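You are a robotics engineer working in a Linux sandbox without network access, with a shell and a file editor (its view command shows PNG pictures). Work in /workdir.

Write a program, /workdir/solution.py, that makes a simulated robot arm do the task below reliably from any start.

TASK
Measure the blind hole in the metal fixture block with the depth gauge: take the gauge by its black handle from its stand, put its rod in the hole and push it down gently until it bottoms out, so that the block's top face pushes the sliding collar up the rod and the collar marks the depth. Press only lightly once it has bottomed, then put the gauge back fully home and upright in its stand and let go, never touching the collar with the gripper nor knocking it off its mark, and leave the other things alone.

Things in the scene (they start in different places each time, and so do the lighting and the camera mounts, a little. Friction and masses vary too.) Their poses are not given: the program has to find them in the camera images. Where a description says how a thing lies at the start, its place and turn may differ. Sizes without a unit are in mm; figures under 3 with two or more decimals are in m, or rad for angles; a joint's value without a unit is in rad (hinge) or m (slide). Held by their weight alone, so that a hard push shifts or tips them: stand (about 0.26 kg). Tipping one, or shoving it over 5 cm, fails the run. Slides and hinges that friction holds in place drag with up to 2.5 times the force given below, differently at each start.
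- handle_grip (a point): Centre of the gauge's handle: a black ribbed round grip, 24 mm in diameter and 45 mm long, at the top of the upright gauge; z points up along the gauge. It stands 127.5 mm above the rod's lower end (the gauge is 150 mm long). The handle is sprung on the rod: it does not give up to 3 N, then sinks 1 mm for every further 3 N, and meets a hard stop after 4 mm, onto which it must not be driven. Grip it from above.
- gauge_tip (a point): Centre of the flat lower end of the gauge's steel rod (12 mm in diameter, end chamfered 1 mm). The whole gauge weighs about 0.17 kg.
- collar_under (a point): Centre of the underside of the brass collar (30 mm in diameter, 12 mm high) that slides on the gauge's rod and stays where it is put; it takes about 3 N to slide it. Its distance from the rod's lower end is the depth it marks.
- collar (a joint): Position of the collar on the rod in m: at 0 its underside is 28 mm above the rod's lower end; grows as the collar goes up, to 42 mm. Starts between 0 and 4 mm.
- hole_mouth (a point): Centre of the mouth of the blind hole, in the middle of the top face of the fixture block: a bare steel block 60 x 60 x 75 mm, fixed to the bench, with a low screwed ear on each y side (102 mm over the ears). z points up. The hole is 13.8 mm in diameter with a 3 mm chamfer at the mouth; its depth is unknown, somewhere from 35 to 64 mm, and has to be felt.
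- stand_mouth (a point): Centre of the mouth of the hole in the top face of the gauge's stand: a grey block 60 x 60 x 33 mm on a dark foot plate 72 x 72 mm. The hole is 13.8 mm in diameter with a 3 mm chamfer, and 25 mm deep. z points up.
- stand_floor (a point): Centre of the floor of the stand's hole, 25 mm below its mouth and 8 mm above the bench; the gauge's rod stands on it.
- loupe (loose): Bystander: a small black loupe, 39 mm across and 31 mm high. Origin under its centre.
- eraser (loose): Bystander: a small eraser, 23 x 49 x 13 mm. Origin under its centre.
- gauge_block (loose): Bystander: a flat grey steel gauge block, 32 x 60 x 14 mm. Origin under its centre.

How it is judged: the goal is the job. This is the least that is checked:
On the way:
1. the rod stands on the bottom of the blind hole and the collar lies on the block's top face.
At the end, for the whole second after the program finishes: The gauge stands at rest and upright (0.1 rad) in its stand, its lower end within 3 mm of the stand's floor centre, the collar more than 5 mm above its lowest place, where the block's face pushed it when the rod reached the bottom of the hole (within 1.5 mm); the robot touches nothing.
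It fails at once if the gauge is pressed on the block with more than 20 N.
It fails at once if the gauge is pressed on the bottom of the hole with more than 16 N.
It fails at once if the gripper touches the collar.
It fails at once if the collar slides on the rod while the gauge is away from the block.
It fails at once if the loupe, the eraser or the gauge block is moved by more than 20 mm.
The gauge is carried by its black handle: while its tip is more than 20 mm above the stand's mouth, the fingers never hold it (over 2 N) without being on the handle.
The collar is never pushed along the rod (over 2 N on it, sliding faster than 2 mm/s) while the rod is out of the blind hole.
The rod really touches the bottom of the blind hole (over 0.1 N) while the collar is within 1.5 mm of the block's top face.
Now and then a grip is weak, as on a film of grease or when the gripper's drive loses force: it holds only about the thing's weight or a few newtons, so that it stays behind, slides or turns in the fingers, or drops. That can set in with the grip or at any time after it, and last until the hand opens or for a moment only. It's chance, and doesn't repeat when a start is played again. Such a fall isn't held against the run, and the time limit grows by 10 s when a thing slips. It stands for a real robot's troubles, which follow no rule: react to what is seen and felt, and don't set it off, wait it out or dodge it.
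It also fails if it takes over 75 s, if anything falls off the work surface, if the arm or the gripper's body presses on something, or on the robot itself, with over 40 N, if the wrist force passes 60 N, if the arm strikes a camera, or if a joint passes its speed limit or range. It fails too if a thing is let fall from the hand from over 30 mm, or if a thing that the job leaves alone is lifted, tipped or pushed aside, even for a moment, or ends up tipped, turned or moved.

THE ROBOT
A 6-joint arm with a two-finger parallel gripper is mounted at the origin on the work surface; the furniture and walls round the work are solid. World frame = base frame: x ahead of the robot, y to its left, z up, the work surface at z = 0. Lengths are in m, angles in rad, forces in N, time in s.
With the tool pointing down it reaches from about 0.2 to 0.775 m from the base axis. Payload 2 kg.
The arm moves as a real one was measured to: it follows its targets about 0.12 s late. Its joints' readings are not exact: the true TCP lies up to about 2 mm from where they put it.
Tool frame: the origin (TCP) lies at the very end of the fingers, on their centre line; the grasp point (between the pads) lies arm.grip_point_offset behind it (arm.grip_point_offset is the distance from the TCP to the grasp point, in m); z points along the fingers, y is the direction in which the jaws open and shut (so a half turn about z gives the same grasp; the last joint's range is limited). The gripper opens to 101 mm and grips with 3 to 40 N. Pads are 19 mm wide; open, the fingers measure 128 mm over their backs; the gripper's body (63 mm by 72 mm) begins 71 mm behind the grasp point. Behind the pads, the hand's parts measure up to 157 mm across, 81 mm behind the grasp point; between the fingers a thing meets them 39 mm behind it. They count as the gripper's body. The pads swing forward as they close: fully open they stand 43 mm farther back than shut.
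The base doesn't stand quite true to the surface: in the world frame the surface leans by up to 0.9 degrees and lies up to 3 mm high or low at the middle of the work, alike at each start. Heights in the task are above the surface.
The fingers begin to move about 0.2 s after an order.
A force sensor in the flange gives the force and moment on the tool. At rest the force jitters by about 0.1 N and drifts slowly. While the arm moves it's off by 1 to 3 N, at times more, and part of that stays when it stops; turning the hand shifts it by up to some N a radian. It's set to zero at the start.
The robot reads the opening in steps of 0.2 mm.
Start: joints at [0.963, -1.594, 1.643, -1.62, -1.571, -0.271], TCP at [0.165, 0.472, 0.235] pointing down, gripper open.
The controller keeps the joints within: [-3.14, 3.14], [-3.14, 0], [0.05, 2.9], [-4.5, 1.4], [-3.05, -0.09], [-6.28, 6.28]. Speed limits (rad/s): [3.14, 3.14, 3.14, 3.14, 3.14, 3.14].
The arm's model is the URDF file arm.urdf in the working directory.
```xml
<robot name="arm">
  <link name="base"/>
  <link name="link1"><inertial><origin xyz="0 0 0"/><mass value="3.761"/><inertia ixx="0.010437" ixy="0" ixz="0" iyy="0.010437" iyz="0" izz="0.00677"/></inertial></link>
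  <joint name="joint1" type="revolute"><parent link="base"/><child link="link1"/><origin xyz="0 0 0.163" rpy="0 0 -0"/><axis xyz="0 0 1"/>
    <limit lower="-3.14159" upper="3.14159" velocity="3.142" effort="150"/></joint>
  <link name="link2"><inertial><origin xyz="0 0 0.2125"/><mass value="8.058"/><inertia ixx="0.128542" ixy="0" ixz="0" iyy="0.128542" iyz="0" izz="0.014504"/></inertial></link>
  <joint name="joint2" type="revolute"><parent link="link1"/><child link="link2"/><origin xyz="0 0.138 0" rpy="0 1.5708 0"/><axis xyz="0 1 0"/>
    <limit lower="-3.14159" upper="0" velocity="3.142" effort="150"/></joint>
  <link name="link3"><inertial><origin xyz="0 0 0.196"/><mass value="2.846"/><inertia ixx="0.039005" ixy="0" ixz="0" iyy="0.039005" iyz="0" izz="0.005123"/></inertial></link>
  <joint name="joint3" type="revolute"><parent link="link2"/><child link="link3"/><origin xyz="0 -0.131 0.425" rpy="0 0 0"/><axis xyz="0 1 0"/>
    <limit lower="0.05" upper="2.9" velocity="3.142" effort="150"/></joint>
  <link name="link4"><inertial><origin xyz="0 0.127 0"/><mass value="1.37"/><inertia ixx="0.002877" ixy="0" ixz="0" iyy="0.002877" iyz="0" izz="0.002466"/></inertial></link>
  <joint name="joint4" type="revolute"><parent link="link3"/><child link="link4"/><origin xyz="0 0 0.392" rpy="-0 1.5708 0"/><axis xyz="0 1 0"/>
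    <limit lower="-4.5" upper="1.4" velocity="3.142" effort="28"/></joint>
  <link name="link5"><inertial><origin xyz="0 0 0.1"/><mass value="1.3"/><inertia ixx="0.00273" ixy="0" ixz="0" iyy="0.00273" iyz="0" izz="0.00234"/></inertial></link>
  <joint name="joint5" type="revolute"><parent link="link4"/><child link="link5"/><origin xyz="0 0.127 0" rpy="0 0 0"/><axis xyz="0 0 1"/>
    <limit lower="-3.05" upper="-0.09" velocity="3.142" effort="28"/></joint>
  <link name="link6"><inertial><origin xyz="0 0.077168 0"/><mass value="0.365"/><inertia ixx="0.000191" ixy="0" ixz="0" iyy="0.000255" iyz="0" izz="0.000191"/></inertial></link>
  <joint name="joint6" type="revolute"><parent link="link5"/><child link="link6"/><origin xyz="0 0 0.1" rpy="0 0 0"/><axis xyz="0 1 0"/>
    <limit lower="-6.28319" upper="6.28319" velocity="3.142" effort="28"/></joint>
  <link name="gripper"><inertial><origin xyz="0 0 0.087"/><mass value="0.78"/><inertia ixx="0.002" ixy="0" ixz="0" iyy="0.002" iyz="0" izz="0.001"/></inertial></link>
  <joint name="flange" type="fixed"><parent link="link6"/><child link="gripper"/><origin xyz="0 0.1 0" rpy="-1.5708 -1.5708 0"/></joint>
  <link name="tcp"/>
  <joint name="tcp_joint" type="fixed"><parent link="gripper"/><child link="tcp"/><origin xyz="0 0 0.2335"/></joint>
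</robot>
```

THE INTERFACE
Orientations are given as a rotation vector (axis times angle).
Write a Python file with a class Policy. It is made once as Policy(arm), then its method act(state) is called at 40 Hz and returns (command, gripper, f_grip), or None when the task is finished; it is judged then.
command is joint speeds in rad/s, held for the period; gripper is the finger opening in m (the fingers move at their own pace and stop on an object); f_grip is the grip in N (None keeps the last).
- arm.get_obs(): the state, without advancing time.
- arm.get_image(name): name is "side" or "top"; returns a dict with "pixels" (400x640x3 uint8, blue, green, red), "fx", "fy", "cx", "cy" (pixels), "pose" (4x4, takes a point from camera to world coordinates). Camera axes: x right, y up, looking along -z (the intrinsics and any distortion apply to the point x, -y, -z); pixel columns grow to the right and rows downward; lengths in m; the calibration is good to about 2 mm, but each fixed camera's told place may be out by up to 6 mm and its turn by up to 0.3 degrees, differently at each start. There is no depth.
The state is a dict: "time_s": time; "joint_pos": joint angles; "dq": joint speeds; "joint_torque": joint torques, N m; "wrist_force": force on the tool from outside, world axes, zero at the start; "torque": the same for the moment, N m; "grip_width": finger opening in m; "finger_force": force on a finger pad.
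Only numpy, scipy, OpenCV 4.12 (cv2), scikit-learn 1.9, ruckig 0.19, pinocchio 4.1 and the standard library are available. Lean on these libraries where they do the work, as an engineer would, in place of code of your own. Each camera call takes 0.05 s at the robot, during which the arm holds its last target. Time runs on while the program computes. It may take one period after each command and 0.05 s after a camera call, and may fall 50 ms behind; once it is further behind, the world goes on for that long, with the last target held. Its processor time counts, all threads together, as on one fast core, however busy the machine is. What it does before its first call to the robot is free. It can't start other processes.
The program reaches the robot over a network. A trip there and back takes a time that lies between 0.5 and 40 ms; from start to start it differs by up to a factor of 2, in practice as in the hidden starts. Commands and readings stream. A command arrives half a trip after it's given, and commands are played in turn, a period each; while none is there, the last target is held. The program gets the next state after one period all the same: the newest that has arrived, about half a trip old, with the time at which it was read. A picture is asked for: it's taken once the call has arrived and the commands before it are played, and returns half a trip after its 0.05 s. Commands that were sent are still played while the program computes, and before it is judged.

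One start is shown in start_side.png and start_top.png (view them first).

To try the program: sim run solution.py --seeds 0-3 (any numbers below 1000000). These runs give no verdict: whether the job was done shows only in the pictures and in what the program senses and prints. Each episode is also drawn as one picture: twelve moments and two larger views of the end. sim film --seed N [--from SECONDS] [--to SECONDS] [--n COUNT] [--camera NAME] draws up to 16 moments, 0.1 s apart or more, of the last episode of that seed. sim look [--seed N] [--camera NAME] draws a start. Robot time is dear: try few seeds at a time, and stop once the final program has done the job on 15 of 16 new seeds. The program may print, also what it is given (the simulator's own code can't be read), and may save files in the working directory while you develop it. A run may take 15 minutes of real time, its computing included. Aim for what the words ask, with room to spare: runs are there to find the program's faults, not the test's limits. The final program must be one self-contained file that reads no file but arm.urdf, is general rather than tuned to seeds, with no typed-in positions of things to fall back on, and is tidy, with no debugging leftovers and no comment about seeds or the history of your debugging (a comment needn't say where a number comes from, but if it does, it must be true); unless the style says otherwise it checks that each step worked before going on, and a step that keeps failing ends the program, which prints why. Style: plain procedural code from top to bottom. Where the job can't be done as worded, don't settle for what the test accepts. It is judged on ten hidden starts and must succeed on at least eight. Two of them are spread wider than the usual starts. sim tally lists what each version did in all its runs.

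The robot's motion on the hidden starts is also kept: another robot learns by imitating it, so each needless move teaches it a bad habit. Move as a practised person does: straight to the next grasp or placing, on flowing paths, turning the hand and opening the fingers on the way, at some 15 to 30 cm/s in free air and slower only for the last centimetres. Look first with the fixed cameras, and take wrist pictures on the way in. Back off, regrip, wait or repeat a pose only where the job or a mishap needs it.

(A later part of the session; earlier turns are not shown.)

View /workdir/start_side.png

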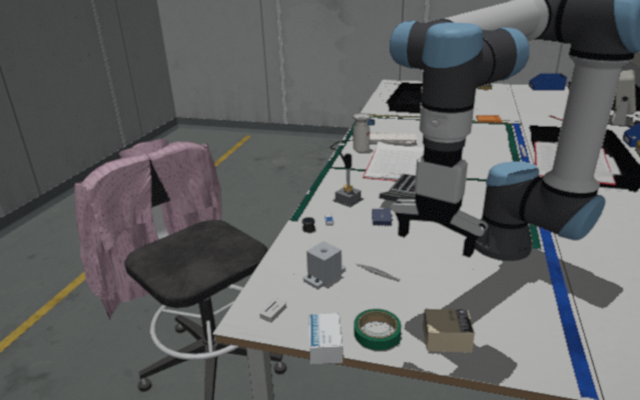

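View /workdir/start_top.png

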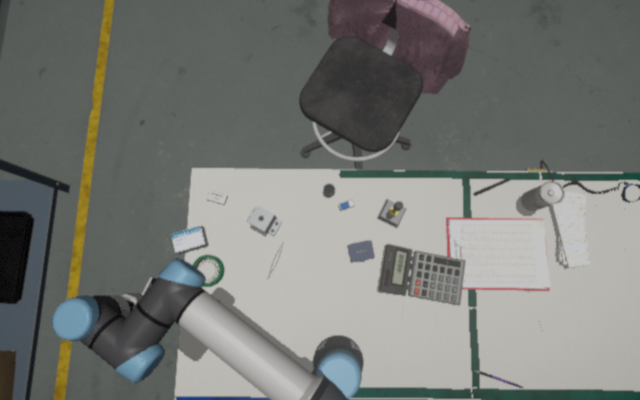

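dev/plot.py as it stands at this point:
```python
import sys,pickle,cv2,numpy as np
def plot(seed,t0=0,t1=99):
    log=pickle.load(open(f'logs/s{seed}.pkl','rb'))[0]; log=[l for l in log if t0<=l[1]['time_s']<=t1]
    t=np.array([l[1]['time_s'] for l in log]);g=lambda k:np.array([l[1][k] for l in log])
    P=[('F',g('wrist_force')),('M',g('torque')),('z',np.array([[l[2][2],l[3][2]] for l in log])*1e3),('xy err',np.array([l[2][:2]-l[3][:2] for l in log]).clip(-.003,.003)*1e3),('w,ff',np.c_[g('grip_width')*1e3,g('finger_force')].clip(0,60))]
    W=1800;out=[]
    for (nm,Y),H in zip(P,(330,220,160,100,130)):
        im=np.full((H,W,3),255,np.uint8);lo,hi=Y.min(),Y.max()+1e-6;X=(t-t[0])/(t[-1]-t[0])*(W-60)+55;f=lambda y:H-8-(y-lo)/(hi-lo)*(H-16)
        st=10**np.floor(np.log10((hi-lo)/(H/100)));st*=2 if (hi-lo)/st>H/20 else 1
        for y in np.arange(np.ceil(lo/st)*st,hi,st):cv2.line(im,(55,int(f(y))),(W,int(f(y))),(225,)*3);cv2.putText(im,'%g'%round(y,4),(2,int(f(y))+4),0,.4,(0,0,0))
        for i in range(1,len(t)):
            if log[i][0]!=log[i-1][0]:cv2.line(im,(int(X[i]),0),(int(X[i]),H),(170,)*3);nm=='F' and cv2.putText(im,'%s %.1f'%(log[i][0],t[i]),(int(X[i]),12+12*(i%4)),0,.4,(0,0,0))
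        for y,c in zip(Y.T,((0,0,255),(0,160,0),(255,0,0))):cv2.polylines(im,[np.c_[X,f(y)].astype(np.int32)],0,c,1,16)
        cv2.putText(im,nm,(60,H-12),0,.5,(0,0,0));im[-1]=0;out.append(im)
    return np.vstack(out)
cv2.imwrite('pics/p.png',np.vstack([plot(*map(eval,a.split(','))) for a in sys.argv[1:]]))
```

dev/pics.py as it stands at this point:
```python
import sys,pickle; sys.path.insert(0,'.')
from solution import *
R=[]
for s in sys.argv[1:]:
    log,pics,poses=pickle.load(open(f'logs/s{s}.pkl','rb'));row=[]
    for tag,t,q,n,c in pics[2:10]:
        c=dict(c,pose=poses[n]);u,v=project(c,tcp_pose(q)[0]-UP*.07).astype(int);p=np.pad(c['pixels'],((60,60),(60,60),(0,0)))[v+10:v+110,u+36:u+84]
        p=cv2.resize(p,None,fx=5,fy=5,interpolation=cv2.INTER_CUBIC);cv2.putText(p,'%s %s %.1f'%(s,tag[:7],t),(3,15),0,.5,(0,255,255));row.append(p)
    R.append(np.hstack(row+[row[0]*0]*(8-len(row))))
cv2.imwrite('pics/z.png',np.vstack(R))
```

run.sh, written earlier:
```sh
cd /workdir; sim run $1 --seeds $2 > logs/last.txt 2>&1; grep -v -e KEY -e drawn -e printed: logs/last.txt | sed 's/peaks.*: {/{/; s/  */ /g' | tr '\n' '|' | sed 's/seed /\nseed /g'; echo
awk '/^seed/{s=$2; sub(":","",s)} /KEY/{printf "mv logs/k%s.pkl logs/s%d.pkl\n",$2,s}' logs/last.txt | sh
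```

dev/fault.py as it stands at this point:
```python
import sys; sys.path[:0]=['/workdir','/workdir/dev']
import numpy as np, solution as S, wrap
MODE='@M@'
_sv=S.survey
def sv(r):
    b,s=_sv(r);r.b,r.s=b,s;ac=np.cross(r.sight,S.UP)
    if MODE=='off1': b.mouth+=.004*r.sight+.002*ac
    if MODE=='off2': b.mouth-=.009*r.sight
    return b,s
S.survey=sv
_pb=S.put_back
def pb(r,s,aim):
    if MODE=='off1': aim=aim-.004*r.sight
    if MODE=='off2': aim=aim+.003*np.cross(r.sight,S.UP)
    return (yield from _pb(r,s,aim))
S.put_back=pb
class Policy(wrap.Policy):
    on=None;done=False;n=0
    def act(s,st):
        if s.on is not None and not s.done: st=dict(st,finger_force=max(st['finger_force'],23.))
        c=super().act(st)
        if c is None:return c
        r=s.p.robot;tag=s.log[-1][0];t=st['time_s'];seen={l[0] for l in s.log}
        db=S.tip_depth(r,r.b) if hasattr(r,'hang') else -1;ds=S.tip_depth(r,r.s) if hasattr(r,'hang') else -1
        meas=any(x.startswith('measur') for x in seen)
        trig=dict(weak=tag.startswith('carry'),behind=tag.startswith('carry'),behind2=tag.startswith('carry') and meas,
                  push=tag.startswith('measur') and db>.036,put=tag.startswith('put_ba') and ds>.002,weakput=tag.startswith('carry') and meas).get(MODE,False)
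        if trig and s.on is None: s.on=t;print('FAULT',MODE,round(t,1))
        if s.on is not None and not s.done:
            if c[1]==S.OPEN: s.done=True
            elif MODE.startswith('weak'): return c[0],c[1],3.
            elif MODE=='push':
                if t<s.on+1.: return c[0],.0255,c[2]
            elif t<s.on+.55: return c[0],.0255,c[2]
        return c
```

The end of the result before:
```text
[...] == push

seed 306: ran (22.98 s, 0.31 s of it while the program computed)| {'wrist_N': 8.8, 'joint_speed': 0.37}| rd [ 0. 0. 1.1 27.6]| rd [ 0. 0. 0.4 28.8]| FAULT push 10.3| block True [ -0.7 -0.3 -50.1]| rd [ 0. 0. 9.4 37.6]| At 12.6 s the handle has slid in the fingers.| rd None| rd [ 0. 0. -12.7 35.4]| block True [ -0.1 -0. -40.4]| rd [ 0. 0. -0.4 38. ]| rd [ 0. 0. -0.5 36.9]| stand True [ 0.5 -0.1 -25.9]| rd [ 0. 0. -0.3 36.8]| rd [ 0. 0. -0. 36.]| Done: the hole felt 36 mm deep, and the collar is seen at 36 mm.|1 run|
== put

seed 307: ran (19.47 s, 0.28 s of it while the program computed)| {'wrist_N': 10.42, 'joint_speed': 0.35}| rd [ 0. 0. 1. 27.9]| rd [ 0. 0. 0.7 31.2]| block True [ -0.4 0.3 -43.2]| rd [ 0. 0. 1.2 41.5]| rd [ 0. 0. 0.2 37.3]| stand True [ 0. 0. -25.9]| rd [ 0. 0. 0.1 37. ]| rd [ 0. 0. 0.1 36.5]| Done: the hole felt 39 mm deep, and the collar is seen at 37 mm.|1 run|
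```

```bash
cd /workdir; python - <<'E'
s=open('dev/fault.py').read()
s=s.replace("put=tag.startswith('put_ba') and ds>.002","put=tag.startswith('pb') and ds>.002,limp=tag.startswith('measur') and db>.034,blip=tag.startswith('carry') and r.position[2]>.22,drop=tag.startswith('carry') and abs(r.velocity[1])>.25")
s=s.replace("            elif MODE=='push':","            elif MODE=='limp': return c[0],.0245,c[2]\n            elif MODE=='blip':\n                if t<s.on+.04: return c[0],.0245,c[2]\n            elif MODE=='push':")
open('dev/fault.py','w').write(s)
E
i=310; for m in put limp blip drop; do i=$((i+1)); sed "s/@M@/$m/" dev/fault.py > dev/f_$m.py; echo == $m; sh dev/run.sh dev/f_$m.py $i; done; python dev/plot.py 312,8,20;  python dev/pics.py 311 312 313; sim film --seed 314 --from 4 --n 12
```

```text
== put

seed 311: ran (37.06 s, 0.17 s of it while the program computed)| {'wrist_N': 9.23, 'joint_speed': 0.35}| rd [ 0. 0. 1.2 26.3]| rd [ 0. 0. 0.7 28.8]| block True [ -0.6 0.3 -40.2]| rd [ 0. 0. 0.5 39.3]| rd [ 0. 0. 0.4 36. ]| FAULT put 14.5| stand False [-4.4 10.8 -4.4]| rd [ 0. 0. -20. 36.8]| rd [ 0. 0. -2.7 34.1]| Done: the hole felt 36 mm deep, and the collar is seen at 34 mm.|1 run|
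== limp

seed 312: ran (26.88 s, 0.34 s of it while the program computed)| {'wrist_N': 8.33, 'joint_speed': 0.35}| rd [ 0. 0. 0.6 26.2]| rd [ 0. 0. 0.6 28.5]| FAULT limp 9.7| block False [ -0.7 0.1 -79.1]| rd [ 0. 0. 24.5 52.6]| At 15.4 s the handle has slid in the fingers.| rd None| rd [ 0. 0. -28.3 52. ]| block True [ -0.3 0.2 -57.9]| rd [ 0. 0. -0.2 56.1]| rd [ 0. 0. -0.5 53.7]| stand True [ -0. 0. -25.5]| rd [ 0. 0. -1.4 54.1]| rd [ 0. 0. -0.2 52.1]| Done: the hole felt 54 mm deep, and the collar is seen at 52 mm.|1 run|
== blip

seed 313: ran (23.66 s, 0.27 s of it while the program computed)| {'wrist_N': 10.22, 'joint_speed': 0.36}| rd [ 0. 0. 1.1 26.8]| FAULT blip 4.1| rd [ 0. 0. -11.7 28.9]| block True [ -0.5 0.5 -62.3]| rd [ 0. 0. -0.3 60.4]| At 12.9 s the handle has slid in the fingers.| rd None| rd [ 0. 0. -34.1 57.7]| block True [ -0.1 0.1 -61.4]| rd [ 0. 0. -0.5 59.7]| rd [ 0. 0. -0.4 56. ]| stand True [ -0. 0. -25.3]| rd [ 0. 0. -1.2 57.5]| rd [ 0. 0. -0.3 56.3]| Done: the hole felt 57 mm deep, and the collar is seen at 56 mm.|1 run|
== drop

seed 314: ran (9.2 s, 0.29 s of it while the program computed)| {'wrist_N': 2.68, 'joint_speed': 0.38}| rd [ 0. 0. 0.9 27.5]| FAULT drop 5.1| At 6.2 s the gauge has left the fingers.| rd None| rd None| rd None| rd None| rd None| rd None| Stopped: the gauge stands neither in its stand nor in the block, and a fallen gauge cannot be gripped from above.|1 run|
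picture: /workdir/pics/part_0_314.png
```

View /workdir/pics/part_0_314.png

View /workdir/pics/z.png

```bash
cd /workdir; python dev/plot.py 311,13,22 312,8,20
```

View /workdir/pics/p.png

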